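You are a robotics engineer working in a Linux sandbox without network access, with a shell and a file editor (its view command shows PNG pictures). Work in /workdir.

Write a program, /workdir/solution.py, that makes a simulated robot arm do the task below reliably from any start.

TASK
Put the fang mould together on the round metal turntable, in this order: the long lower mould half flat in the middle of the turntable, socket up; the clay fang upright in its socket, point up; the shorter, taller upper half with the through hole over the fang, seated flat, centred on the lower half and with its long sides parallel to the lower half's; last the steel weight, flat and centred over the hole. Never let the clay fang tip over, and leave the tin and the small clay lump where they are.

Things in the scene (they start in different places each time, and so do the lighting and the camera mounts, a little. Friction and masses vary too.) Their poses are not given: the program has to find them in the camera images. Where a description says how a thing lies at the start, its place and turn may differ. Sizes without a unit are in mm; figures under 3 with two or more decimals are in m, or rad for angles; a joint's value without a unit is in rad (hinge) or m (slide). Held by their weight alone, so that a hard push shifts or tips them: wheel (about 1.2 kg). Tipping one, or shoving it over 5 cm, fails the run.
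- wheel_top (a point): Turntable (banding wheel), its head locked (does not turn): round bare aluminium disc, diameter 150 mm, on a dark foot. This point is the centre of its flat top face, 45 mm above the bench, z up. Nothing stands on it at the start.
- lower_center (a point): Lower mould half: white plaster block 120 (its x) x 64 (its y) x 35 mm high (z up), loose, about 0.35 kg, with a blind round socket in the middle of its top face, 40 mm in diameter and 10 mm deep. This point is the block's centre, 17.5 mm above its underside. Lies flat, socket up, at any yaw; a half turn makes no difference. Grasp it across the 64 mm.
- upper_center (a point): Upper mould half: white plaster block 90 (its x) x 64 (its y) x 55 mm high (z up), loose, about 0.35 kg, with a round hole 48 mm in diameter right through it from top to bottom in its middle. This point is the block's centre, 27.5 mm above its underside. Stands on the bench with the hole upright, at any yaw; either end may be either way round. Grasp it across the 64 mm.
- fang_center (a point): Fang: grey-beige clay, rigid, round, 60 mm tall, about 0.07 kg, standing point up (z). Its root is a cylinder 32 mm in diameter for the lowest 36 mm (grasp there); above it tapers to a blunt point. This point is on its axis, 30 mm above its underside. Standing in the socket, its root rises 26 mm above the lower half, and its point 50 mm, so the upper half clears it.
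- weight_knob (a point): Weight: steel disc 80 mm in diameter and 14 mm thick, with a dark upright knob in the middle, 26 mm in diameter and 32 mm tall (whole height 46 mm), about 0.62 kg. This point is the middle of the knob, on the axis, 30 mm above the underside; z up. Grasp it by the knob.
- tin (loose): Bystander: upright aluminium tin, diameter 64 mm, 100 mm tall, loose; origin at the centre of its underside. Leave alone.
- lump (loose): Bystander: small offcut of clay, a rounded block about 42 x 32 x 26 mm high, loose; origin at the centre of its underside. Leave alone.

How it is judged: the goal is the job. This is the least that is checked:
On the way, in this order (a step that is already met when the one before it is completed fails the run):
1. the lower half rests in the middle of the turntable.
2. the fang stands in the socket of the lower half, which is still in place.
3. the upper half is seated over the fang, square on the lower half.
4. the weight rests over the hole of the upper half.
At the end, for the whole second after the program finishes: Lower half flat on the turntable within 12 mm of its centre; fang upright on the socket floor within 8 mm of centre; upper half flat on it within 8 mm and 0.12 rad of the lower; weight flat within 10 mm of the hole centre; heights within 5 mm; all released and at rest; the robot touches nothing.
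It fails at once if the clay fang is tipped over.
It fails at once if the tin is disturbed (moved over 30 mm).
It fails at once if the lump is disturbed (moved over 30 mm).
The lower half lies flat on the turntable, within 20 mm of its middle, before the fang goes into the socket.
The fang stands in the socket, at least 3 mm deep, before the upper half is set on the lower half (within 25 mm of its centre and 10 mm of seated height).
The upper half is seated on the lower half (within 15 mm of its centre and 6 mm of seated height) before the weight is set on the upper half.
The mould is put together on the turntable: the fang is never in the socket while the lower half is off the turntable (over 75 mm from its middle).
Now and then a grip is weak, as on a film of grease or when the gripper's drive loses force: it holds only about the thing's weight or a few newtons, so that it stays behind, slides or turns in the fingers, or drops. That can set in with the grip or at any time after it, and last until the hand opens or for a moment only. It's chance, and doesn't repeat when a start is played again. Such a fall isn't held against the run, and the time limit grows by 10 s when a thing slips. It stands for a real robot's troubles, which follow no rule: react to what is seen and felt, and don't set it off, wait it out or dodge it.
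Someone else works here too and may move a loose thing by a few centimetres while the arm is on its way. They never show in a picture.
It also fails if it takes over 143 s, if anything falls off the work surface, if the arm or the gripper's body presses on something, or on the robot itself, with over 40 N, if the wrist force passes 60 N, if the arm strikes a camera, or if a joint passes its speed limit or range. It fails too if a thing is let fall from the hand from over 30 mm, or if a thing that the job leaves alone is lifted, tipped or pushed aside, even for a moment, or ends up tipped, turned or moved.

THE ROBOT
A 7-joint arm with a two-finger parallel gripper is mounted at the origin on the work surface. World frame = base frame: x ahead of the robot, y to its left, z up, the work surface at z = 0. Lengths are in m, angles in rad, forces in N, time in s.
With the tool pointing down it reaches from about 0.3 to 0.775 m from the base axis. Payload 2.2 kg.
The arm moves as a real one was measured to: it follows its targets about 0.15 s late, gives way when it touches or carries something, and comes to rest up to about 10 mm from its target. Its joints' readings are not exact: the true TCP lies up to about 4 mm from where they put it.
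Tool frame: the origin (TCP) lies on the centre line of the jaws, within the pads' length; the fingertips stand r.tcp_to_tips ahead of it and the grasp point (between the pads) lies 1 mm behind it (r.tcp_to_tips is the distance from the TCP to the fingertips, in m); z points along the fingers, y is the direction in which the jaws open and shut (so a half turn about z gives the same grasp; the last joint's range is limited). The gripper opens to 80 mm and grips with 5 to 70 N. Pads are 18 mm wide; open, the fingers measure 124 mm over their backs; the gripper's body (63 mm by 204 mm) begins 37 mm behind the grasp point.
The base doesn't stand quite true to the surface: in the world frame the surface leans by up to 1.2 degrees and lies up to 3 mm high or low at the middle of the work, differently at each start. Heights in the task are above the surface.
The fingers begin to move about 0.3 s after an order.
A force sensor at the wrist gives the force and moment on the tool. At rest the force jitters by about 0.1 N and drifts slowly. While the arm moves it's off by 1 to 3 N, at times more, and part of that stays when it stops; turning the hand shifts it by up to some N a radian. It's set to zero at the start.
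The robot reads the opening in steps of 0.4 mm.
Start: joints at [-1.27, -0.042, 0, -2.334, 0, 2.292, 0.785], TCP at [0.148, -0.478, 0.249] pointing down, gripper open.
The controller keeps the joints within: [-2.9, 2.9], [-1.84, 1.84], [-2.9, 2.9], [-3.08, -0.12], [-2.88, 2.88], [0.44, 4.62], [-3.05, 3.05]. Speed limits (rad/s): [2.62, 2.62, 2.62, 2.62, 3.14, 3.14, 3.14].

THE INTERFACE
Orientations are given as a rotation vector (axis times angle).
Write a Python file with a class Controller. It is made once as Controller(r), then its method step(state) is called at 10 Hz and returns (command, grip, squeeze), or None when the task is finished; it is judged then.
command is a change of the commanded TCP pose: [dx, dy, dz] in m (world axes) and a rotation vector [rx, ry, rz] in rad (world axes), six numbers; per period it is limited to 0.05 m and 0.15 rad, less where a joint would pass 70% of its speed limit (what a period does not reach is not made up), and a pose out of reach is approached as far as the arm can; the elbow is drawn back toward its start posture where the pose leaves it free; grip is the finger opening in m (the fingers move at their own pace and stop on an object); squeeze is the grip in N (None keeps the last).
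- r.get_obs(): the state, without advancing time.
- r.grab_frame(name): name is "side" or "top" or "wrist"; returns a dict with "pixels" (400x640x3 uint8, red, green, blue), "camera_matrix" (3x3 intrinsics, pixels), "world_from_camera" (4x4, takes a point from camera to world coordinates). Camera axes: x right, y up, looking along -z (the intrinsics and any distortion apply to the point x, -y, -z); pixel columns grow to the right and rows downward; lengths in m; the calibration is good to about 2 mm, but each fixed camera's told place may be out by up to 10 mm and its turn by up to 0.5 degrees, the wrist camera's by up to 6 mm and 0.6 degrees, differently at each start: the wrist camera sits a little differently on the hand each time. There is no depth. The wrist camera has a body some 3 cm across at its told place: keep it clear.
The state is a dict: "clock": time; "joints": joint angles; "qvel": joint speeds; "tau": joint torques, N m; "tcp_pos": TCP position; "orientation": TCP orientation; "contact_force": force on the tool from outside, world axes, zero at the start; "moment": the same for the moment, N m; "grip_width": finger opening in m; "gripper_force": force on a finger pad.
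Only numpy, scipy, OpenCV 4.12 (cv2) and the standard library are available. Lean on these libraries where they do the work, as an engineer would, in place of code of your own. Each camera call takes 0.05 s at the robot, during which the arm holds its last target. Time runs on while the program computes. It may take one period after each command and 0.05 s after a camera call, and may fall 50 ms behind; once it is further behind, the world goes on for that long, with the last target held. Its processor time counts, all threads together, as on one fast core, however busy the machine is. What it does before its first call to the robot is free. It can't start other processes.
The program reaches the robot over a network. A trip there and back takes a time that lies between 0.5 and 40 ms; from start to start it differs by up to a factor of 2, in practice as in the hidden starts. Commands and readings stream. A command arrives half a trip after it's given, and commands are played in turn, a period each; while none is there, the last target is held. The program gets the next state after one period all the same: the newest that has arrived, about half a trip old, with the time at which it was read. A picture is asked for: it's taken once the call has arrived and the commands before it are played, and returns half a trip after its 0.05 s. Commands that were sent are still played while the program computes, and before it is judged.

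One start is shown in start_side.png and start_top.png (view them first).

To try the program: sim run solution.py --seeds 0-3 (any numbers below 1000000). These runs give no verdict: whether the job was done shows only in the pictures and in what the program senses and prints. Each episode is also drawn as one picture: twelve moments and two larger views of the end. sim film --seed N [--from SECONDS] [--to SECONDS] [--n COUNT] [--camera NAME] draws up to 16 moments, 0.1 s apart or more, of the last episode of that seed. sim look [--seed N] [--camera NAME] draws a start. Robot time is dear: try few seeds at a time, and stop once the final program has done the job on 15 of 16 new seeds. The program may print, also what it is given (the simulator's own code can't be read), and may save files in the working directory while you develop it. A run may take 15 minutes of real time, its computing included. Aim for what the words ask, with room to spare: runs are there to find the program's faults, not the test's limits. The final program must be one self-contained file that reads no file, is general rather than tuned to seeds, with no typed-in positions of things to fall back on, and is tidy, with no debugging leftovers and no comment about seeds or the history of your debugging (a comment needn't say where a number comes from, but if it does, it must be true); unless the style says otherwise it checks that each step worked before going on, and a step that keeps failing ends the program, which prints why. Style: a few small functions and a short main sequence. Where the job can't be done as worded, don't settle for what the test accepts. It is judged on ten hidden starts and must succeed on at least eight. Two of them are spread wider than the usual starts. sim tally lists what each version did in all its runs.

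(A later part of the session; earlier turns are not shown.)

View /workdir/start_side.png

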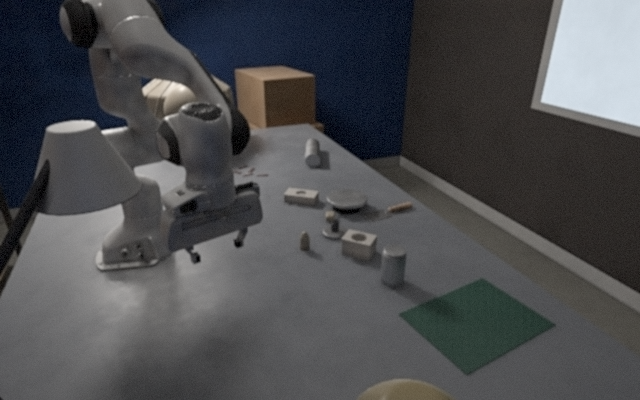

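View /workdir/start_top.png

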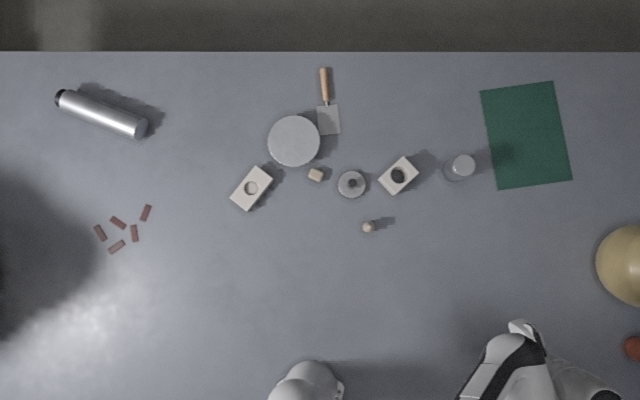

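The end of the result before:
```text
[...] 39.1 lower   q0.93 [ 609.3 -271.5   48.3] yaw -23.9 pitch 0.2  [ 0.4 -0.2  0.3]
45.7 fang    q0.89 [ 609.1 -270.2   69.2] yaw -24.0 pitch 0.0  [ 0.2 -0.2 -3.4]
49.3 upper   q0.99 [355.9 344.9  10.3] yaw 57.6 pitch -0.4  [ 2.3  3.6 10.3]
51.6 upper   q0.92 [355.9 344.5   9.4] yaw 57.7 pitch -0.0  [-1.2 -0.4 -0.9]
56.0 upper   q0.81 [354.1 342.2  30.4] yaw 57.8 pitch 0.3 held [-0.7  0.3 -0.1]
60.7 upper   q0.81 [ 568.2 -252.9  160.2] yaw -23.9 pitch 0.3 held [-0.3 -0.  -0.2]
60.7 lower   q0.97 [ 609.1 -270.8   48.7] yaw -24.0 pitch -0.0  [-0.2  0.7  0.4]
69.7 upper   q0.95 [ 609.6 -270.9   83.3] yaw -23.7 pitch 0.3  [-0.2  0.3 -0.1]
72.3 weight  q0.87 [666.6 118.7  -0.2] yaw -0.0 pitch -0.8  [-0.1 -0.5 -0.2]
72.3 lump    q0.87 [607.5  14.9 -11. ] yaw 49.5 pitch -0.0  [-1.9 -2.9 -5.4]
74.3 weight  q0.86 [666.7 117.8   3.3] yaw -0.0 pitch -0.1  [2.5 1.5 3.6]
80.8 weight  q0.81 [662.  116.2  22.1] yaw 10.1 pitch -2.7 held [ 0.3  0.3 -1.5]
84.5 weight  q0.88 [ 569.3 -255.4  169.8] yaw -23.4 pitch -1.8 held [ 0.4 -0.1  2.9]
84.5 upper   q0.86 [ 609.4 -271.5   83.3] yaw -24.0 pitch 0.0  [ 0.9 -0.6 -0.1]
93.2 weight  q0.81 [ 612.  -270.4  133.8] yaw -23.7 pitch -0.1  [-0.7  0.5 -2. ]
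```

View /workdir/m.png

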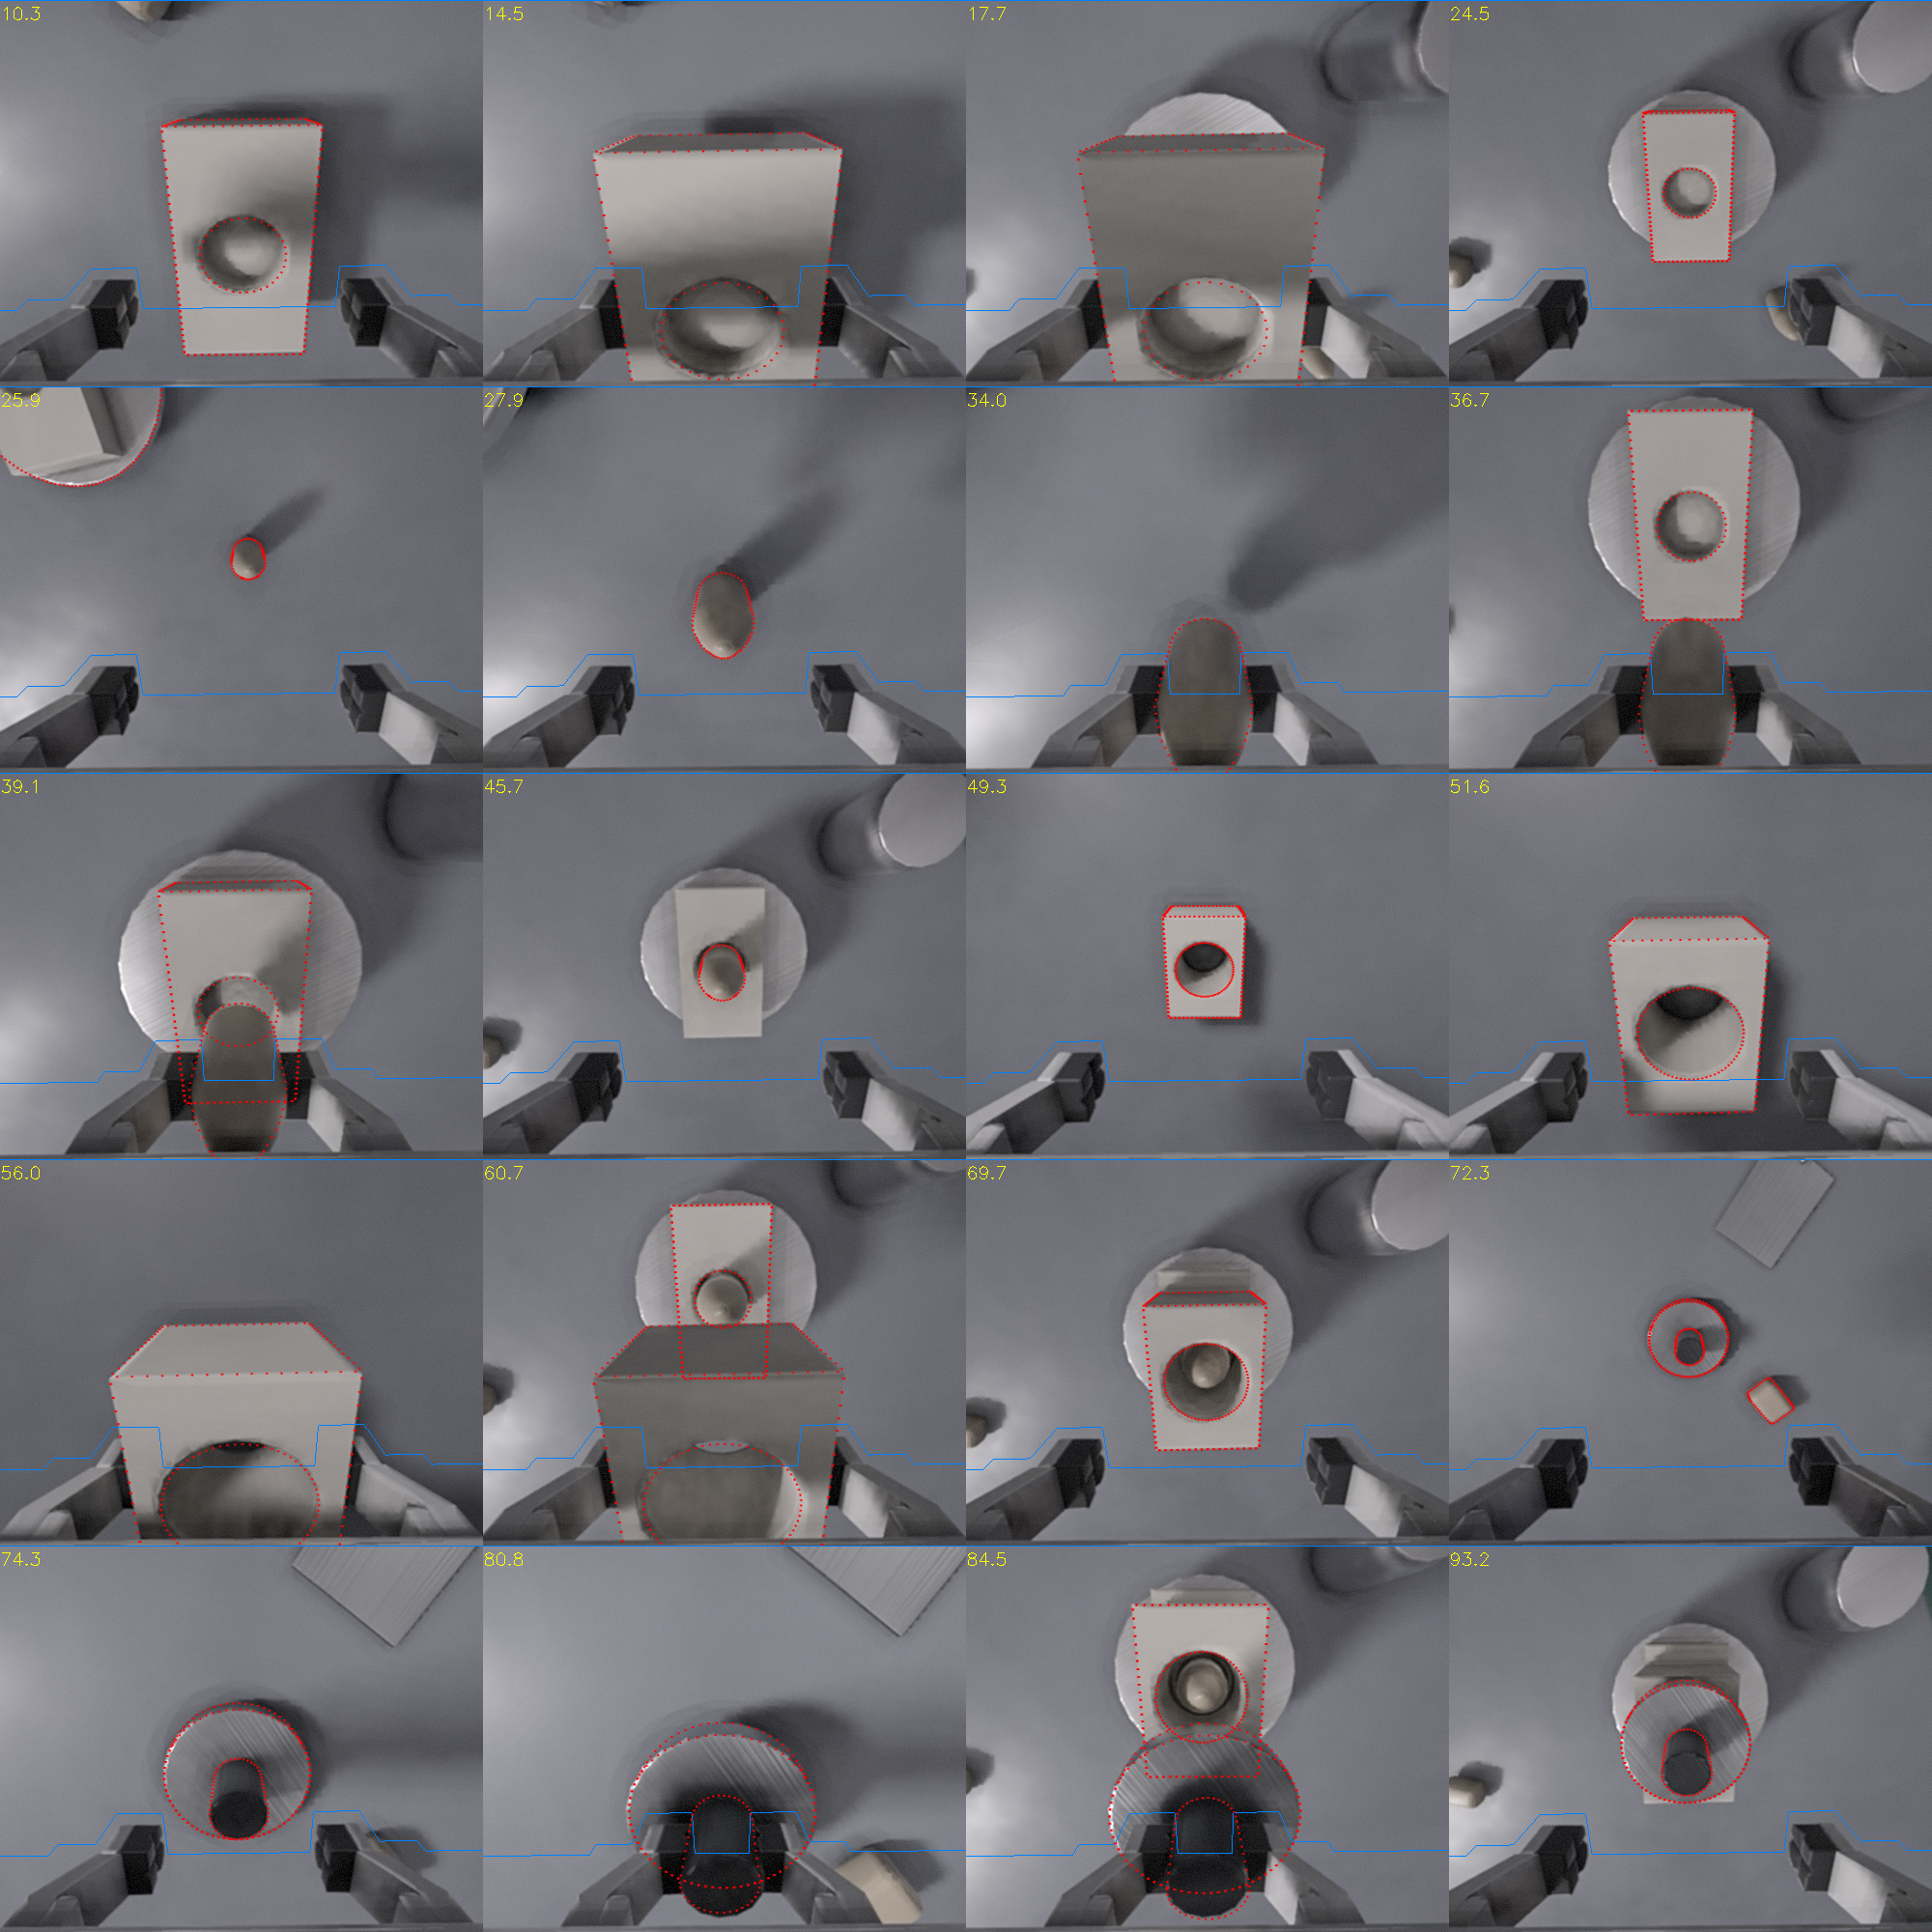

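```bash
cd /workdir; python3 an.py ph 7712 | awk '{print $1,$2}' | tr '\n' ';'; echo; python3 an.py log 0243 25.8 46;python3 an.py log 0243 86.8 93; python3 an.py fit 7712 20 80
```

View /workdir/m.png

```text
0.1 move;7.5 move.settle;8.2 pick.move;11.3 pick.move.settle;11.9 pick.move;13.4 pick.move.settle;13.9 pick.move;14.4 pick.descend;15.6 pick.move;16.0 pick.move.settle;17.6 pick.grip;18.3 pick.rise.move;19.0 pick.rise.move.settle;19.5 place.rise.move;20.5 place.move;23.4 place.move.settle;23.9 place.move;25.0 place.move.settle;26.4 place.descend;28.2 place.let_go.grip;28.9 place.let_go.rise.move;29.9 check.rise.move;30.7 check.rise.move.settle;31.4 pick.move;34.4 pick.move.settle;35.2 pick.move;36.5 pick.move.settle;37.4 pick.move;37.9 pick.descend;39.2 pick.move;39.6 pick.move.settle;40.0 pick.grip;40.9 pick.rise.move;41.5 pick.rise.move.settle;42.0 place.rise.move;43.0 place.move;46.0 place.move.settle;46.5 place.move;47.5 place.move.settle;48.6 place.move;49.1 place.move.settle;50.1 place.descend;51.4 place.let_go.grip;52.4 place.let_go.rise.move;53.4 check.rise.move;54.1 check.rise.move.settle;54.4 recover.grip;55.0 recover.rise.move;55.4 recover.rise.move.settle;55.8 pick.move;57.9 pick.move.settle;58.2 pick.move;63.1 pick.move.settle;64.1 pick.move;64.5 pick.descend;66.9 pick.move;67.3 pick.move.settle;69.0 pick.grip;69.9 pick.rise.move;70.6 pick.rise.move.settle;71.0 place.rise.move;71.6 place.move;73.7 place.move.settle;74.0 place.move;75.0 place.move.settle;76.0 place.move;76.4 place.move.settle;77.7 place.descend;79.4 place.let_go.grip;80.4 place.let_go.rise.move;81.4 check.rise.move;82.1 check.rise.move.settle;82.4 pick.move;85.3 pick.move.settle;86.1 pick.move;87.4 pick.move.settle;87.9 pick.move;88.4 pick.descend;89.8 pick.move;90.2 pick.move.settle;92.2 pick.grip;92.9 pick.rise.move;93.6 pick.rise.move.settle;94.1 place.rise.move;95.3 place.move;98.1 place.move.settle;98.4 place.move;99.2 place.move.settle;100.3 place.descend;103.6 place.let_go.grip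;104.3 place.let_go.rise.move;105.3 check.rise.move;105.9 check.rise.move.settle;106.6 pick.move;109.5 pick.move.settle;110.2 pick.move;111.7 pick.move.settle;112.3 pick.move;112.8 pick.descend;114.2 pick.move;114.6 pick.move.settle;116.6 pick.grip;117.5 pick.rise.move;118.2 pick.rise.move.settle;118.7 place.rise.move;119.9 place.move;122.6 place.move.settle;123.1 place.move;124.0 place.move.settle;125.6 place.descend;128.0 place.let_go.grip;129.1 place.let_go.rise.move;130.1 check.rise.move;130.7 check.rise.move.settle;131.4 z233.1;
25.8 pick.move.settle       z200.3 [-1.4  0.9  0.3] [-1.9  0.4  0.4] w80.1 g0 
25.9 pick.move              z200.5 [-1.4  1.   2.6] [-1.7  0.1  0.5] w80.1 g0 
26.2 pick.move              z199.9 [ 0.2 -0.1  8.1] [-1.7 -0.2  0.3] w80.1 g0 
26.3 pick.move              z199.5 [ 0.7  0.2 17.4] [-1.3 -0.6  0.2] w80.1 g0 
26.4 pick.move              z197.7 [ 0.5  1.1 28.2] [-1.1 -0.8  0.5] w80.1 g0 
26.5 pick.move              z192.9 [-0.6  2.7 38.1] [-1.   0.5  0.5] w75.2 g0 
26.6 pick.move              z183.5 [-1.7  3.9 44.5] [-1.9  1.1  0.9] w70.7 g0 
26.7 pick.move              z169.9 [-2.5  4.2 46.8] [-2.5 -0.7  0.3] w69.9 g0 
26.8 pick.move              z153.9 [-3.1  4.1 45.5] [-4.4 -0.   0.3] w69.9 g0 
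26.9 pick.move              z137.2 [-3.5  3.7 41.5] [-2.   0.3  0.4] w69.9 g0 
27.0 pick.move              z121.3 [-3.8  3.3 35.3] [-2.3 -0.8  1.1] w69.9 g0 
27.1 pick.move              z107.1 [-4.2  2.8 27.1] [-0.8 -0.9 -0.4] w69.9 g0 
27.2 pick.move              z95.1 [-4.9  2.5 17.3] [-1.5  0.1 -0.6] w69.9 g0 
27.3 pick.move.settle       z86.4 [-5.5  2.3  8.5] [-1.3  0.8 -0.4] w69.9 g0 
27.4 pick.move.settle       z81.5 [-5.7  2.1  3.7] [-1.8  0.  -0.3] w69.9 g0 
27.5 pick.move.settle       z80.5 [-5.1  1.8  2.6] [-1.2 -0.  -0.3] w69.9 g0 
27.6 pick.move.settle       z81.1 [-3.9  1.3  3.2] [-1.8  0.1  0.3] w69.9 g0 
27.7 pick.move.settle       z81.6 [-2.8  0.9  3.8] [-1.6 -0.2  0.2] w69.9 g0 
27.8 pick.move.settle       z81.6 [-2.3  0.6  3.7] [-1.8 -0.1  0.3] w69.9 g0 
27.9 pick.move              z80.7 [-2.1  0.6  4. ] [-1.8 -0.6  0.1] w69.9 g0 
28.1 pick.move              z78.6 [-1.6  1.1  4.8] [-1.5 -0.1 -0.2] w69.9 g0 
28.2 pick.move              z77.8 [-1.1  1.5  6.7] [-1.6  0.5  0.1] w69.9 g0 
28.3 pick.move              z76.5 [-0.8  1.6  6.6] [-1.6  0.1  0.2] w69.9 g0 
28.4 pick.descend           z74.3 [-0.8  1.2  8.9] [-1.8 -0.5  0.7] w69.9 g0 
28.5 pick.descend           z71.5 [-0.8  0.6 10.6] [-2.  -0.6  0.1] w69.9 g0 
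28.6 pick.descend           z68.6 [-0.7  0.2 12.2] [-1.4 -0.4 -0.2] w69.9 g0 
28.7 pick.descend           z64.7 [-0.6  0.2 12.8] [-1.5  0.3  0.2] w69.9 g0 
28.8 pick.descend           z60.0 [-0.5  0.4 12.7] [-1.5 -0.4  0.6] w69.9 g0 
28.9 pick.descend           z55.2 [-0.3  0.5 10.1] [-1.6 -0.2  0.2] w69.9 g0 
29.0 pick.descend           z50.6 [-0.1  0.4  7.7] [-0.7  0.   0.5] w69.9 g0 
29.1 pick.descend           z46.6 [0.1 0.1 6. ] [-1.2  0.2  0.4] w69.9 g0 
29.2 pick.descend           z43.9 [ 0.4 -0.2  5.5] [-1.3 -0.7 -0.1] w69.9 g0 
29.3 pick.descend           z42.0 [ 0.6 -0.3  5.9] [-2.  -0.1  0.6] w69.9 g0 
29.4 pick.descend           z40.2 [ 0.6 -0.2  6.3] [-1.8 -0.6  0.9] w69.9 g0 
29.5 pick.descend           z38.1 [ 0.3 -0.   6.5] [-1.9  0.6 -0.1] w69.9 g0 
29.6 pick.descend           z35.9 [0.1 0.2 6.5] [-1.7  0.7 -0.4] w69.9 g0 
29.7 pick.descend           z33.7 [-0.   0.2  6.6] [-1.3  0.1 -0.4] w69.9 g0 
29.8 pick.descend           z31.4 [0.  0.2 6.6] [-1.5  0.7  0.4] w69.9 g0 
29.9 pick.move              z29.2 [0.1 0.1 4. ] [-1.1  0.2 -0.5] w69.9 g0 
30.0 pick.move              z27.0 [0.2 0.  0.8] [-1.3  0.1 -0.1] w69.9 g0 
30.1 pick.move              z25.3 [ 0.3 -0.1 -1.9] [-1.7 -0.4  0. ] w69.9 g0 
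30.2 pick.move              z24.9 [ 0.6 -0.3 -2.7] [-1.5 -0.3  0.1] w69.9 g0 
30.3 pick.move.settle       z25.2 [ 1.1 -0.6 -2.3] [-1.3 -0.   0.3] w69.9 g0 
30.4 pick.move.settle       z25.5 [ 1.5 -0.9 -2.1] [-1.2 -0.2  0.1] w69.9 g0 
30.5 pick.move.settle       z25.5 [ 1.5 -1.  -2. ] [-1.5 -0.1 -0.2] w69.9 g0 
30.6 pick.move.settle       z25.5 [ 1.5 -1.  -2. ] [-1.4 -0.1  0.2] w69.9 g0 
30.7 pick.move.settle       z25.5 [ 1.5 -1.  -2. ] [-1.4  0.  -0.1] w69.9 g0 
30.8 pick.move.settle       z25.5 [ 1.5 -1.  -2. ] [-1.6  0.   0.4] w69.9 g0 
30.9 pick.move.settle       z25.5 [ 1.5 -1.  -2. ] [-1.5 -0.   0.1] w69.9 g0 
31.0 pick.move.settle       z25.5 [ 1.5 -1.  -2. ] [-1.2 -0.   0.1] w69.9 g0 
31.1 pick.move.settle       z25.5 [ 1.5 -1.  -2. ] [-1.3 -0.1  0.1] w69.9 g0 
31.2 pick.move.settle       z25.5 [ 1.5 -1.  -2. ] [-1.6 -0.1  0.1] w69.9 g0 
31.3 pick.move.settle       z25.5 [ 1.5 -1.  -2. ] [-1.1  0.   0.2] w69.9 g0 
31.4 pick.move.settle       z25.5 [ 1.5 -1.  -2.1] [-1.4  0.1  0.4] w69.9 g0 
31.5 pick.move.settle       z25.5 [ 1.5 -1.  -2. ] [-1.4  0.2  0.3] w69.9 g0 
31.6 pick.move.settle       z25.7 [ 1.6 -1.  -1.9] [-1.3  0.2  0.3] w69.9 g0 
31.7 pick.move.settle       z26.1 [ 1.8 -1.2 -1.5] [-1.7  0.1  0. ] w69.9 g0 
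31.8 pick.move.settle       z26.5 [ 2.  -1.3 -1.1] [-1.4  0.2  0.6] w69.9 g0 
31.9 pick.move.settle       z26.8 [ 1.9 -1.3 -0.8] [-1.1 -0.3 -0.1] w69.9 g0 
32.0 pick.grip              z26.8 [ 1.6 -1.  -0.7] [-1.8  0.2  0.3] w69.9 g0 
32.1 pick.grip              z26.9 [ 1.1 -0.7 -0.7] [-1.4  0.2  0. ] w69.9 g0 
32.2 pick.grip              z27.0 [ 0.8 -0.4 -0.5] [-1.3 -0.1  0.2] w69.9 g0 
32.3 pick.grip              z27.1 [ 0.7 -0.4 -0.4] [-1.  -0.3 -0.2] w69.9 g0 
32.4 pick.grip              z27.2 [ 0.7 -0.4 -0.4] [-1.5  0.2  0.4] w65.4 g0 
32.5 pick.grip              z27.2 [ 0.7 -0.4 -0.4] [-1.4  0.1  0.2] w55.9 g0 
32.6 pick.grip              z27.2 [ 0.7 -0.4 -0.4] [-1.3 -0.   0.3] w46.1 g0 
32.7 pick.grip              z27.2 [ 0.7 -0.4 -0.4] [-1.4  0.1 -0.2] w35.9 g0 
32.8 pick.grip              z27.2 [ 0.7 -0.4 -0.4] [-1.3  0.1 -0.1] w31.0 g35 
32.9 pick.rise.move         z27.2 [ 0.7 -0.4 -1.4] [-1.4 -0.1  0. ] w31.0 g35 fang
33.0 pick.rise.move         z27.2 [ 0.7 -0.4 -4.1] [-1.7 -0.2  0.1] w31.0 g35 fang
33.1 pick.rise.move         z27.2 [ 0.7 -0.4 -8.1] [-1.6 -0.  -0.4] w31.0 g35 fang
33.2 pick.rise.move         z28.0 [  0.9  -0.5 -11.8] [-0.8  0.5 -0.9] w31.0 g35 fang
33.3 pick.rise.move         z30.5 [  1.6  -1.  -13.3] [-1.2  0.6 -1.1] w31.0 g35 fang
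33.4 pick.rise.move         z34.9 [  2.5  -1.6 -11.7] [-1.3 -0.2 -0.8] w31.0 g35 fang
33.5 pick.rise.move         z40.3 [ 2.6 -1.6 -7.3] [-1.9  0.3 -0.2] w31.0 g35 fang
33.6 pick.rise.move.settle  z45.6 [ 1.9 -1.  -2. ] [-0.7  0.2 -0.1] w31.0 g35 fang
33.7 pick.rise.move.settle  z49.3 [ 0.8 -0.   1.7] [-1.3  0.1  0.2] w31.0 g35 fang
33.8 pick.rise.move.settle  z50.5 [-0.4  0.9  2.9] [-0.7 -0.1  0.1] w31.0 g35 fang
33.9 pick.rise.move.settle  z49.9 [-1.3  1.5  2.4] [-1.  -0.4 -0.3] w31.0 g35 fang
34.0 place.rise.move        z49.6 [-1.7  1.8 -1.4] [-1.3 -0.3 -0.5] w31.0 g35 fang
34.2 place.rise.move        z49.6 [ -1.7   1.8 -11.4] [-1.5 -0.1 -0.2] w31.0 g35 fang
34.3 place.rise.move        z49.7 [ -1.7   1.8 -26.7] [-1.3 -0.4 -0.7] w31.0 g35 fang
34.4 place.rise.move        z51.9 [ -1.    1.3 -43.3] [-1.6 -0.1 -1. ] w31.0 g35 fang
34.5 place.rise.move        z60.6 [  0.7   0.3 -54.6] [-1.2  0.4 -1.7] w31.0 g35 fang
34.6 place.rise.move        z77.0 [  3.   -1.  -56.9] [-2.6 -1.  -1.4] w31.0 g35 fang
34.7 place.rise.move        z98.6 [  4.9  -2.  -50.6] [-1.2  0.1 -0.7] w31.0 g35 fang
34.8 place.rise.move        z121.3 [  5.5  -2.2 -37.9] [-0.2  1.3  1. ] w31.0 g35 fang
34.9 place.rise.move        z141.3 [  5.1  -1.7 -21.4] [-2.3  2.4  1.5] w31.0 g35 fang
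35.0 place.move             z156.1 [-0.6 -1.6 -6.6] [-2.2 -1.1  0.2] w31.0 g35 fang
35.1 place.move             z164.1 [-15.3  -2.9   1.4] [-1.  -0.4  0.2] w31.0 g35 fang
35.2 place.move             z165.9 [-36.3  -6.4   3.2] [-1.2 -1.2 -0.4] w31.0 g35 fang
35.3 place.move             z166.5 [-58.6 -10.2   3.8] [-3.7 -0.8 -0.4] w31.0 g35 fang
35.4 place.move             z169.4 [-73.9 -13.7   6.7] [-2.2  0.2 -0.4] w31.0 g35 fang
35.5 place.move             z172.8 [-78.4 -16.1  10.1] [-4.8 -1.   0.9] w31.0 g35 fang
35.6 place.move             z174.2 [-72.9 -15.9  11.5] [ 0.5 -2.2 -0.2] w31.0 g35 fang
35.7 place.move             z173.3 [-59.2 -12.3  10.6] [-0.5 -0.3 -0.2] w31.0 g35 fang
35.8 place.move             z171.2 [-39.4  -5.2   8.5] [ 1.1  0.8 -1.9] w31.0 g35 fang
35.9 place.move.settle      z169.0 [-20.3   2.1   6.3] [-1.4  0.4 -0.9] w31.0 g35 fang
36.0 place.move.settle      z167.2 [-8.9  5.7  4.5] [-0.5 -0.3 -0.5] w31.0 g35 fang
36.1 place.move.settle      z166.1 [-4.4  5.3  3.4] [-1.4  0.1 -0.4] w31.0 g35 fang
36.2 place.move.settle      z165.7 [-3.3  2.7  3. ] [-2.4 -0.6 -0.8] w31.0 g35 fang
36.3 place.move.settle      z165.6 [-2.9  0.5  2.8] [-2.  -0.5 -0.2] w31.0 g35 fang
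36.4 place.move.settle      z165.1 [-2.5 -0.4  2.4] [-2.1 -0.6 -0.2] w31.0 g35 fang
36.5 place.move.settle      z164.4 [-1.9  0.1  1.7] [-1.5 -0.3 -0.5] w31.0 g35 fang
36.6 place.move.settle      z163.7 [-1.3  1.2  1. ] [-1.8  0.  -0.7] w31.0 g35 fang
36.7 place.move             z163.3 [-1.9  2.1  1.6] [-1.6 -0.2 -0.5] w31.0 g35 fang
36.9 place.move             z163.3 [-4.7  2.4  4.4] [-2.2 -0.4 -0.1] w31.0 g35 fang
37.0 place.move             z163.2 [-9.1  3.9  8.6] [-1.5  0.2 -0.1] w31.0 g35 fang
37.0 place.move             z162.3 [-13.8   5.7  13.2] [-1.9 -0.8 -0.1] w31.0 g35 fang
37.1 place.move             z159.6 [-17.6   7.7  16.6] [-2.8 -0.3  0.1] w31.0 g35 fang
37.2 place.move             z154.8 [-19.6   9.   17.9] [-2.3 -0.7  0.2] w31.0 g35 fang
37.4 place.move             z148.3 [-19.3   9.   16.9] [-1.8  0.1  0.6] w31.0 g35 fang
37.5 place.move             z140.9 [-16.7   7.7  13.9] [-2.1 -0.6 -1.2] w31.0 g35 fang
37.5 place.move             z133.6 [-12.2   5.4   9.4] [-1.7 -1.7 -1.9] w31.0 g35 fang
37.6 place.move             z127.4 [-6.4  2.5  4.1] [-2.4 -1.2 -0.3] w31.0 g35 fang
37.8 place.move.settle      z123.0 [-0.9  0.  -0.3] [-1.5 -0.9 -0.7] w31.0 g35 fang
37.9 place.move.settle      z120.8 [ 2.6 -1.4 -2.4] [-2.1 -0.7 -0.3] w31.0 g35 fang
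38.0 place.move.settle      z120.8 [ 3.9 -1.8 -2.4] [-1.2 -0.4 -0.1] w31.0 g35 fang
38.0 place.move.settle      z121.5 [ 4.2 -1.9 -1.7] [-2.  -0.5 -0.3] w31.0 g35 fang
38.1 place.move.settle      z121.5 [ 4.2 -1.9 -1.7] [-2.  -0.3 -0.3] w31.0 g35 fang
38.2 place.move.settle      z121.5 [ 4.1 -2.1 -1.8] [-2.1 -0.4 -0.4] w31.0 g35 fang
38.4 place.move.settle      z121.5 [ 4.  -2.3 -1.8] [-1.8 -0.3 -0.2] w31.0 g35 fang
38.5 place.move.settle      z121.3 [ 3.8 -2.3 -1.9] [-1.8 -0.2 -0.3] w31.0 g35 fang
38.5 place.move.settle      z120.8 [ 3.4 -2.  -2.4] [-2.  -0.2 -0.1] w31.0 g35 fang
38.6 place.move.settle      z120.3 [ 2.9 -1.7 -2.9] [-1.8 -0.2 -0.9] w31.0 g35 fang
38.8 place.move.settle      z120.4 [ 2.3 -1.4 -2.8] [-1.6  0.1 -0.8] w31.0 g35 fang
38.9 place.move.settle      z121.4 [ 1.5 -1.1 -1.9] [-1.7 -0.5 -0.6] w31.0 g35 fang
39.0 place.move.settle      z122.7 [ 0.6 -0.8 -0.6] [-1.5  0.1 -0.3] w31.0 g35 fang
39.0 place.move.settle      z123.7 [-0.3 -0.5  0.5] [-1.7 -0.2 -0.1] w31.0 g35 fang
39.1 place.move             z124.0 [-0.9 -0.1  1.1] [-2.1  0.2 -0.5] w31.0 g35 fang
39.3 place.move             z123.5 [-1.4  0.1  1.3] [-2.  -0.3 -0.4] w31.0 g35 fang
39.4 place.move             z123.2 [-1.1  0.   2. ] [-2.1 -0.3 -0.3] w31.0 g35 fang
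39.5 place.move             z122.6 [ 0.2 -0.4  2.3] [-2.4 -0.2 -0.4] w31.0 g35 fang
39.6 place.move             z121.2 [ 1.6 -0.8  1.7] [-0.6  0.2  0.4] w31.0 g35 fang
39.7 place.move             z119.4 [ 2.2 -0.9  0.1] [-1.  -0.7 -0.5] w31.0 g35 fang
39.8 place.move.settle      z117.9 [ 1.7 -0.6 -1.3] [-2.7 -0.9 -0.6] w31.0 g35 fang
39.9 place.move.settle      z117.7 [ 0.3 -0.1 -1.6] [-1.4 -0.2 -0.6] w31.0 g35 fang
40.0 place.move.settle      z118.8 [-1.1  0.3 -0.5] [-2.1 -0.2 -0.9] w31.0 g35 fang
40.1 place.move.settle      z120.5 [-1.9  0.6  1.2] [-2.2 -0.4 -0.6] w31.0 g35 fang
40.2 place.move.settle      z121.5 [-2.   0.7  2.3] [-1.9 -0.2 -0.2] w31.0 g35 fang
40.3 place.move.settle      z121.6 [-2.   0.7  2.3] [-1.9 -0.6 -0.7] w31.0 g35 fang
40.4 place.move.settle      z121.6 [-2.   0.8  2.3] [-1.9 -0.2 -0.5] w31.0 g35 fang
40.5 place.move.settle      z121.6 [-2.   0.8  2.3] [-1.7 -0.3 -0.6] w31.0 g35 fang
40.6 place.move.settle      z121.6 [-2.   0.8  2.3] [-1.9 -0.2 -0.6] w31.0 g35 fang
40.7 place.move.settle      z121.6 [-2.   0.8  2.3] [-2.  -0.2 -0.6] w31.0 g35 fang
40.8 place.move.settle      z121.6 [-2.   0.8  2.3] [-1.5  0.  -0.5] w31.0 g35 fang
40.9 place.move.settle      z121.6 [-2.   0.8  2.3] [-1.6 -0.1 -0.5] w31.0 g35 fang
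41.0 place.move.settle      z121.6 [-2.   0.8  2.3] [-1.8 -0.3 -0.4] w31.0 g35 fang
41.1 place.move.settle      z121.4 [-2.1  0.8  2.1] [-2.1  0.1 -0.4] w31.0 g35 fang
41.2 place.move.settle      z120.8 [-2.2  0.9  1.6] [-2.  -0.4 -0.6] w31.0 g35 fang
41.3 place.move.settle      z120.2 [-2.4  0.9  0.9] [-1.6 -0.1 -0.7] w31.0 g35 fang
41.4 place.move.settle      z119.7 [-2.3  0.9  0.5] [-1.7 -0.4 -0.9] w31.0 g35 fang
41.5 place.move.settle      z119.7 [-1.6  0.5  0.4] [-1.8 -0.2 -0.8] w31.0 g35 fang
41.6 place.descend          z119.7 [-0.7  0.2  3.9] [-1.7 -0.4 -0.8] w31.0 g35 fang
41.7 place.descend          z119.6 [-0.1 -0.1  7.3] [-1.5 -0.2 -0.8] w31.0 g35 fang
41.8 place.descend          z118.5 [-0.  -0.2  9.7] [-2.2 -0.6 -0.7] w31.0 g35 fang
41.9 place.descend          z115.4 [-0.7  0.2  8.3] [-2.  -1.4 -0.1] w31.0 g35 fang
42.0 place.descend          z111.3 [-1.4  0.5  6. ] [-1.5 -0.2 -1.3] w31.0 g35 fang
42.1 place.descend          z107.9 [-1.6  0.6  4.4] [-1.7 -0.5 -1. ] w31.0 g35 fang
42.2 place.descend          z106.1 [-1.2  0.5  4.3] [-1.3  0.2 -0.4] w31.0 g35 fang
42.3 place.descend          z104.9 [-0.8  0.4  4.9] [-1.6 -0.7 -0.6] w31.0 g35 fang
42.4 place.descend          z103.6 [-0.9  0.6  5.3] [-2.1 -0.4 -0.7] w31.0 g35 fang
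42.5 place.descend          z102.1 [-0.9  0.6  5.5] [-1.9 -0.4 -0.3] w31.0 g35 fang
42.6 place.descend          z100.3 [-0.6  0.5  5.5] [-1.6 -0.2 -0.3] w31.0 g35 fang
42.7 place.let_go.grip      z98.5 [-0.2  0.2  3.8] [-2.6  0.1  4. ] w31.0 g35 
42.8 place.let_go.grip      z98.6 [ 0.3 -0.   3.8] [-2.1  0.4  1.9] w31.0 g35 
42.9 place.let_go.grip      z98.6 [ 0.3 -0.   3.8] [-2.7 -0.   2.3] w31.0 g35 
43.0 place.let_go.grip      z98.6 [ 0.3 -0.   3.8] [-2.9  0.3  2.4] w31.0 g35 
43.1 place.let_go.grip      z98.2 [ 0.5 -0.1  3.4] [-2.  -0.2  0.4] w35.9 g0 
43.2 place.let_go.grip      z96.7 [ 0.5 -0.2  1.9] [-1.8 -0.4  0.4] w45.4 g0 
43.3 place.let_go.grip      z95.8 [ 0.5 -0.3  1.1] [-2.  -0.3  0.1] w55.2 g0 
43.4 place.let_go.grip      z95.8 [ 0.6 -0.3  1. ] [-1.8 -0.3 -0.1] w65.0 g0 
43.5 place.let_go.grip      z95.8 [ 0.6 -0.3  1.1] [-1.9 -0.2 -0.1] w75.2 g0 
43.6 place.let_go.grip      z95.8 [ 0.6 -0.3  1.1] [-1.6 -0.3  0.3] w79.4 g0 
43.7 place.let_go.rise.move z95.8 [ 0.6 -0.3  0.1] [-2.1 -0.4  0. ] w79.8 g0 
43.8 place.let_go.rise.move z95.9 [ 0.6 -0.3 -2.7] [-1.7  0.   0.2] w80.1 g0 
43.9 place.let_go.rise.move z95.9 [ 0.7 -0.3 -7.2] [-1.9 -0.2 -0.1] w80.1 g0 
44.0 place.let_go.rise.move z96.3 [  1.1  -0.5 -12.3] [-2.2 -0.4  0.1] w80.1 g0 
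44.1 place.let_go.rise.move z97.7 [  2.5  -1.1 -17.1] [-1.8  0.1  0.2] w80.1 g0 
44.2 place.let_go.rise.move z100.3 [  4.7  -2.1 -20.6] [-0.9 -0.4 -0.7] w80.1 g0 
44.3 place.let_go.rise.move z105.3 [  6.7  -3.1 -21.3] [-2.3  0.  -0.8] w80.1 g0 
44.4 place.let_go.rise.move z113.1 [  8.8  -4.  -17.9] [-2.4  0.2 -0.5] w80.1 g0 
44.5 place.let_go.rise.move z121.8 [  8.9  -4.2 -12. ] [-0.5  0.2  0.3] w80.1 g0 
44.6 place.let_go.rise.move z129.4 [ 7.2 -3.3 -5.3] [-1.1 -1.2  0.4] w80.1 g0 
44.7 check.rise.move        z134.3 [ 4.5 -2.  -3.7] [-1.2 -0.7 -0.2] w80.1 g0 
44.8 check.rise.move        z135.9 [  1.8  -0.7 -11.2] [-2.   0.1  0.1] w80.1 g0 
44.9 check.rise.move        z136.0 [  0.4  -0.  -24.1] [-2.   0.3 -0.4] w80.1 g0 
45.0 check.rise.move        z139.1 [  0.5  -0.1 -35.5] [-1.2 -0.6 -0.1] w80.1 g0 
45.1 check.rise.move        z148.3 [  0.6  -0.3 -39.4] [-2.  -0.4 -0.5] w80.1 g0 
45.2 check.rise.move        z163.3 [  0.5  -0.5 -33.4] [-2.8 -1.   0.3] w80.1 g0 
45.3 check.rise.move        z180.3 [ -0.1  -0.4 -19.7] [-1.3  0.1 -0.6] w80.1 g0 
45.4 check.rise.move.settle z194.2 [-1.3  0.1 -5.8] [-1.5 -0.4  0.2] w80.1 g0 
45.5 check.rise.move.settle z201.9 [-2.5  0.7  1.9] [-2.3 -0.6  0.9] w80.1 g0 
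45.6 check.rise.move.settle z202.9 [-3.2  1.2  2.9] [-2.1 -0.4 -0.4] w80.1 g0 
45.7 pick.move              z202.4 [-4.3 -0.7  2.4] [-1.7  0.2 -0.1] w80.1 g0 
45.9 pick.move              z201.6 [-5.8 -6.9  1.6] [-1.9 -0.6 -0.2] w80.1 g0 
46.0 pick.move              z201.3 [ -7.8 -17.1   1.3] [-2.1 -0.7 -0.1] w80.1 g0 
86.9 place.descend          z188.7 [-1.2  0.7  7.3] [-2.  -0.  -5.5] w24.9 g60 weight
87.0 place.descend          z187.9 [-1.9  0.9 10. ] [-1.6 -0.7 -5.7] w24.9 g60 weight
87.1 place.descend          z186.0 [-3.4  1.5  8.6] [-1.9  0.3 -5.4] w24.9 g60 weight
87.2 place.descend          z183.6 [-4.7  2.1  6.7] [-2.2  0.3 -5.9] w24.9 g60 weight
87.3 place.descend          z181.9 [-4.9  2.3  5.5] [-2.   0.5 -6. ] w24.9 g60 weight
87.4 place.descend          z181.6 [-4.1  2.1  5.8] [-2.3 -0.  -6.1] w24.9 g60 weight
87.5 place.descend          z181.9 [-3.1  1.6  6.7] [-2.4 -0.1 -5.8] w24.9 g60 weight
87.6 place.descend          z182.1 [-2.5  1.3  7.4] [-1.9 -0.6 -5.9] w24.9 g60 weight
87.7 place.descend          z182.0 [-2.4  1.2  7.8] [-1.7 -0.3 -5.6] w24.9 g60 weight
87.8 place.descend          z181.5 [-2.4  1.1  7.8] [-2.  -0.1 -5.8] w24.9 g60 weight
87.9 place.descend          z180.7 [-2.4  1.   7.5] [-1.8 -0.5 -6.2] w24.9 g60 weight
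88.0 place.descend          z180.0 [-2.2  1.1  7.3] [-2.4 -0.3 -6. ] w24.9 g60 weight
88.1 place.descend          z179.4 [-2.   1.   7.2] [-1.8 -0.4 -6.1] w24.9 g60 weight
88.2 place.descend          z178.8 [-1.8  1.   7.2] [-1.3 -0.3 -6.2] w24.9 g60 weight
88.3 place.descend          z178.3 [-1.7  0.9  7.2] [-1.8 -0.3 -6.2] w24.9 g60 weight
88.4 place.descend          z177.8 [-1.6  0.7  8.5] [-2.1 -0.2 -5.9] w24.9 g60 weight
88.5 place.descend          z177.4 [-1.3  0.6  9.8] [-1.7  0.1 -5.8] w24.9 g60 weight
88.6 place.descend          z176.5 [-0.9  0.4 10.7] [-1.9  0.2 -6.3] w24.9 g60 weight
88.7 place.descend          z174.9 [-0.7  0.3 10.8] [-1.7 -0.2 -5.9] w24.9 g60 weight
88.8 place.descend          z172.8 [-0.5  0.2 10.5] [-2.2 -0.8 -6. ] w24.9 g60 weight
88.9 place.descend          z170.8 [-0.3  0.1 10.2] [-2.2 -0.4 -5.7] w24.9 g60 weight
89.0 place.descend          z169.0 [-0.2  0.1 10.1] [-2.1  0.2 -5.8] w24.9 g60 weight
89.1 place.descend          z167.4 [-0.  -0.  10.3] [-3.6 -0.2 -4.3] w24.9 g60 weight
89.2 place.descend          z167.2 [ 0.3 -0.2 11.9] [-2.   0.1 -3.8] w24.9 g60 weight
89.3 place.descend          z166.9 [ 0.4 -0.3 13.4] [-2.7  0.  -2.3] w24.9 g60 weight
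89.4 place.descend          z166.8 [ 0.5 -0.3 14.9] [-3.3  0.3 -1.1] w24.9 g60 weight
89.5 place.descend          z166.6 [ 0.6 -0.4 16.5] [-3.3  0.4  0.4] w24.9 g60 weight
89.6 place.descend          z166.3 [ 0.7 -0.4 18. ] [-3.7  0.6  2. ] w24.9 g60 weight
89.7 place.descend          z166.1 [ 0.8 -0.5 19.5] [-4.1  0.7  2.7] w24.9 g60 weight
89.8 place.let_go.grip      z165.9 [ 0.9 -0.5 19.3] [-4.5  1.1  4.2] w24.9 g60 
89.9 place.let_go.grip      z165.8 [ 1.  -0.6 19.2] [-5.1  1.   5.6] w24.9 g60 
90.0 place.let_go.grip      z165.8 [ 1.  -0.6 19.2] [-4.9  1.2  5.7] w24.9 g60 
90.1 place.let_go.grip      z165.8 [ 1.  -0.6 19.2] [-5.2  1.4  5.7] w24.9 g60 
90.2 place.let_go.grip      z164.4 [ 1.2 -0.7 17.8] [-2.7 -0.1  0.4] w29.9 g0 
90.3 place.let_go.grip      z160.5 [ 1.5 -0.9 13.9] [-2.  -0.8 -0.7] w38.9 g0 
90.4 place.let_go.grip      z160.3 [ 1.8 -2.1 13.7] [-2.2 -0.1  0.4] w49.1 g0 
90.5 place.let_go.grip      z160.1 [ 1.8 -1.8 13.5] [-2.3 -0.1  0.1] w59.0 g0 
90.6 place.let_go.grip      z160.1 [ 2.  -1.4 13.5] [-2.1 -0.7  0.3] w68.8 g0 
90.7 place.let_go.grip      z160.1 [ 2.  -1.6 13.5] [-2.1 -0.6  0.8] w77.9 g0 
90.8 place.let_go.grip      z160.1 [ 1.9 -1.9 13.5] [-2.5 -1.1  0.9] w79.8 g0 
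90.9 place.let_go.rise.move z160.1 [ 1.9 -2.  12.5] [-2.2 -0.8  0.9] w80.1 g0 
91.0 place.let_go.rise.move z160.1 [ 1.9 -2.   9.7] [-2.1 -0.8  0.9] w80.1 g0 
91.1 place.let_go.rise.move z160.1 [ 1.9 -1.9  5.3] [-2.4 -1.1  1. ] w80.1 g0 
91.2 place.let_go.rise.move z160.1 [ 2.  -1.8 -0.3] [-2.3 -1.1  1.1] w80.1 g0 
91.3 place.let_go.rise.move z160.1 [ 2.1 -1.5 -6.5] [-2.3 -0.6  0.8] w80.1 g0 
91.4 place.let_go.rise.move z160.6 [  2.8  -1.1 -12.2] [-1.6 -0.   0.2] w80.1 g0 
91.5 place.let_go.rise.move z162.3 [  4.5  -1.1 -16. ] [-1.8 -0.4  0.6] w80.1 g0 
91.6 place.let_go.rise.move z165.8 [  6.6  -2.  -17. ] [-2.1 -0.5 -0.6] w80.1 g0 
91.7 place.let_go.rise.move z171.7 [  7.6  -2.8 -13.9] [-1.7 -0.1  0.2] w80.1 g0 
91.8 place.let_go.rise.move z179.1 [ 6.4 -2.7 -7.5] [-2.  -1.3  0.9] w80.1 g0 
91.9 check.rise.move        z186.0 [ 4.4 -2.  -3.2] [-0.9 -1.   0.8] w80.1 g0 
92.0 check.rise.move        z190.0 [ 2.7 -1.2 -6.6] [-2.3  0.1  0.1] w80.1 g0 
92.1 check.rise.move        z190.5 [  1.5  -0.6 -16.1] [-1.8 -0.4  0. ] w80.1 g0 
92.2 check.rise.move        z191.0 [  1.   -0.2 -25.6] [-1.9 -0.3 -0.2] w80.1 g0 
92.3 check.rise.move        z196.1 [  0.9  -0.3 -27.8] [-1.2  0.1  0.1] w80.1 g0 
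92.4 check.rise.move        z207.3 [  1.3  -0.4 -19.3] [-2.6 -0.4  1. ] w80.1 g0 
92.5 check.rise.move.settle z220.9 [ 1.  -0.1 -5.6] [-1.6 -1.  -1.5] w80.1 g0 
92.6 check.rise.move.settle z231.0 [-0.2  0.5  4.5] [-2.1  0.2  1.6] w80.1 g0 
92.7 check.rise.move.settle z233.7 [-1.4  0.9  7.1] [-1.8 -0.5  1.1] w80.1 g0 
92.8 check.rise.move.settle z232.0 [-2.7  1.2  5.4] [-1.4 -0.4  0. ] w80.1 g0 
92.9 check.rise.move.settle z229.9 [-3.5  1.5  3.3] [-1.9 -0.3  0.5] w80.1 g0 
93.0 check.rise.move.settle z227.9 [-3.8  1.6  1.3] [-2.1 -0.5  0.5] w80.1 g0 
23.9 lower   q0.90 [335.8 348.1 129.6] yaw 45.7 pitch 0.7 held [-0.  -0.  -0.5]
31.4 lower   q0.95 [335.  350.8  50. ] yaw 46.0 pitch 1.3  [-1.9  0.4 -0.3]
35.2 fang    q0.93 [ 336.  -353.1   -3.9] yaw 0.0 pitch 0.0  [-0.9  0.2 -3.9]
37.4 fang    q0.96 [ 336.1 -354.8    4.7] yaw -0.0 pitch 1.1  [ 2.4 -4.1  8.6]
42.0 fang    q0.88 [ 335.1 -353.1   28.5] yaw -46.4 pitch 0.3 held [ 0.4 -0.5  1.6]
46.5 fang    q0.78 [304.3 316.8 132.8] yaw 45.8 pitch 6.3 held [-0.1 -0.5  0.1]
46.5 lower   q0.96 [334.9 350.6  49.3] yaw 46.0 pitch 0.6  [-1.3 -0.2 -0.6]
48.6 fang    q0.82 [336.3 351.4  99. ] yaw 46.0 pitch -1.9 held [0.4 0.6 0.2]
48.6 lower   q0.90 [336.  349.5  49.9] yaw 46.0 pitch 0.9  [-0.1  0.1  0.6]
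54.4 fang    q0.80 [334.9 349.3  66.8] yaw 46.0 pitch 0.1  [-4.6 -2.7 -9.7]
58.2 fang    q0.88 [335.6 353.5  68.9] yaw 46.0 pitch -0.0  [-0.4 -0.7  2.2]
58.2 wheel   q0.73 [337.4 349.8   3.3] yaw 0.0 pitch 1.6  [-1.  -0.8  1.4]
64.1 fang    q0.95 [337.6 350.3  71.3] yaw 46.1 pitch 0.4  [-4.1  4.1  2.3]
71.0 fang    q0.82 [336.3 347.3  94.1] yaw 132.5 pitch -1.9 held [ 0.4 -1.   1.1]
74.0 fang    q0.91 [303.9 314.4 136. ] yaw 47.0 pitch -3.3 held [0.2 0.2 0.8]
74.0 lower   q0.95 [335.1 350.5  49.5] yaw 46.0 pitch 0.5  [-2.1 -0.2 -0.4]
76.0 fang    q0.85 [334.8 351.1  99.5] yaw 45.9 pitch -2.0 held [0.4 0.6 0.4]
76.0 lower   q0.80 [336.6 350.4  50.2] yaw 46.0 pitch 1.0  [-0.8 -0.   0.6]
```

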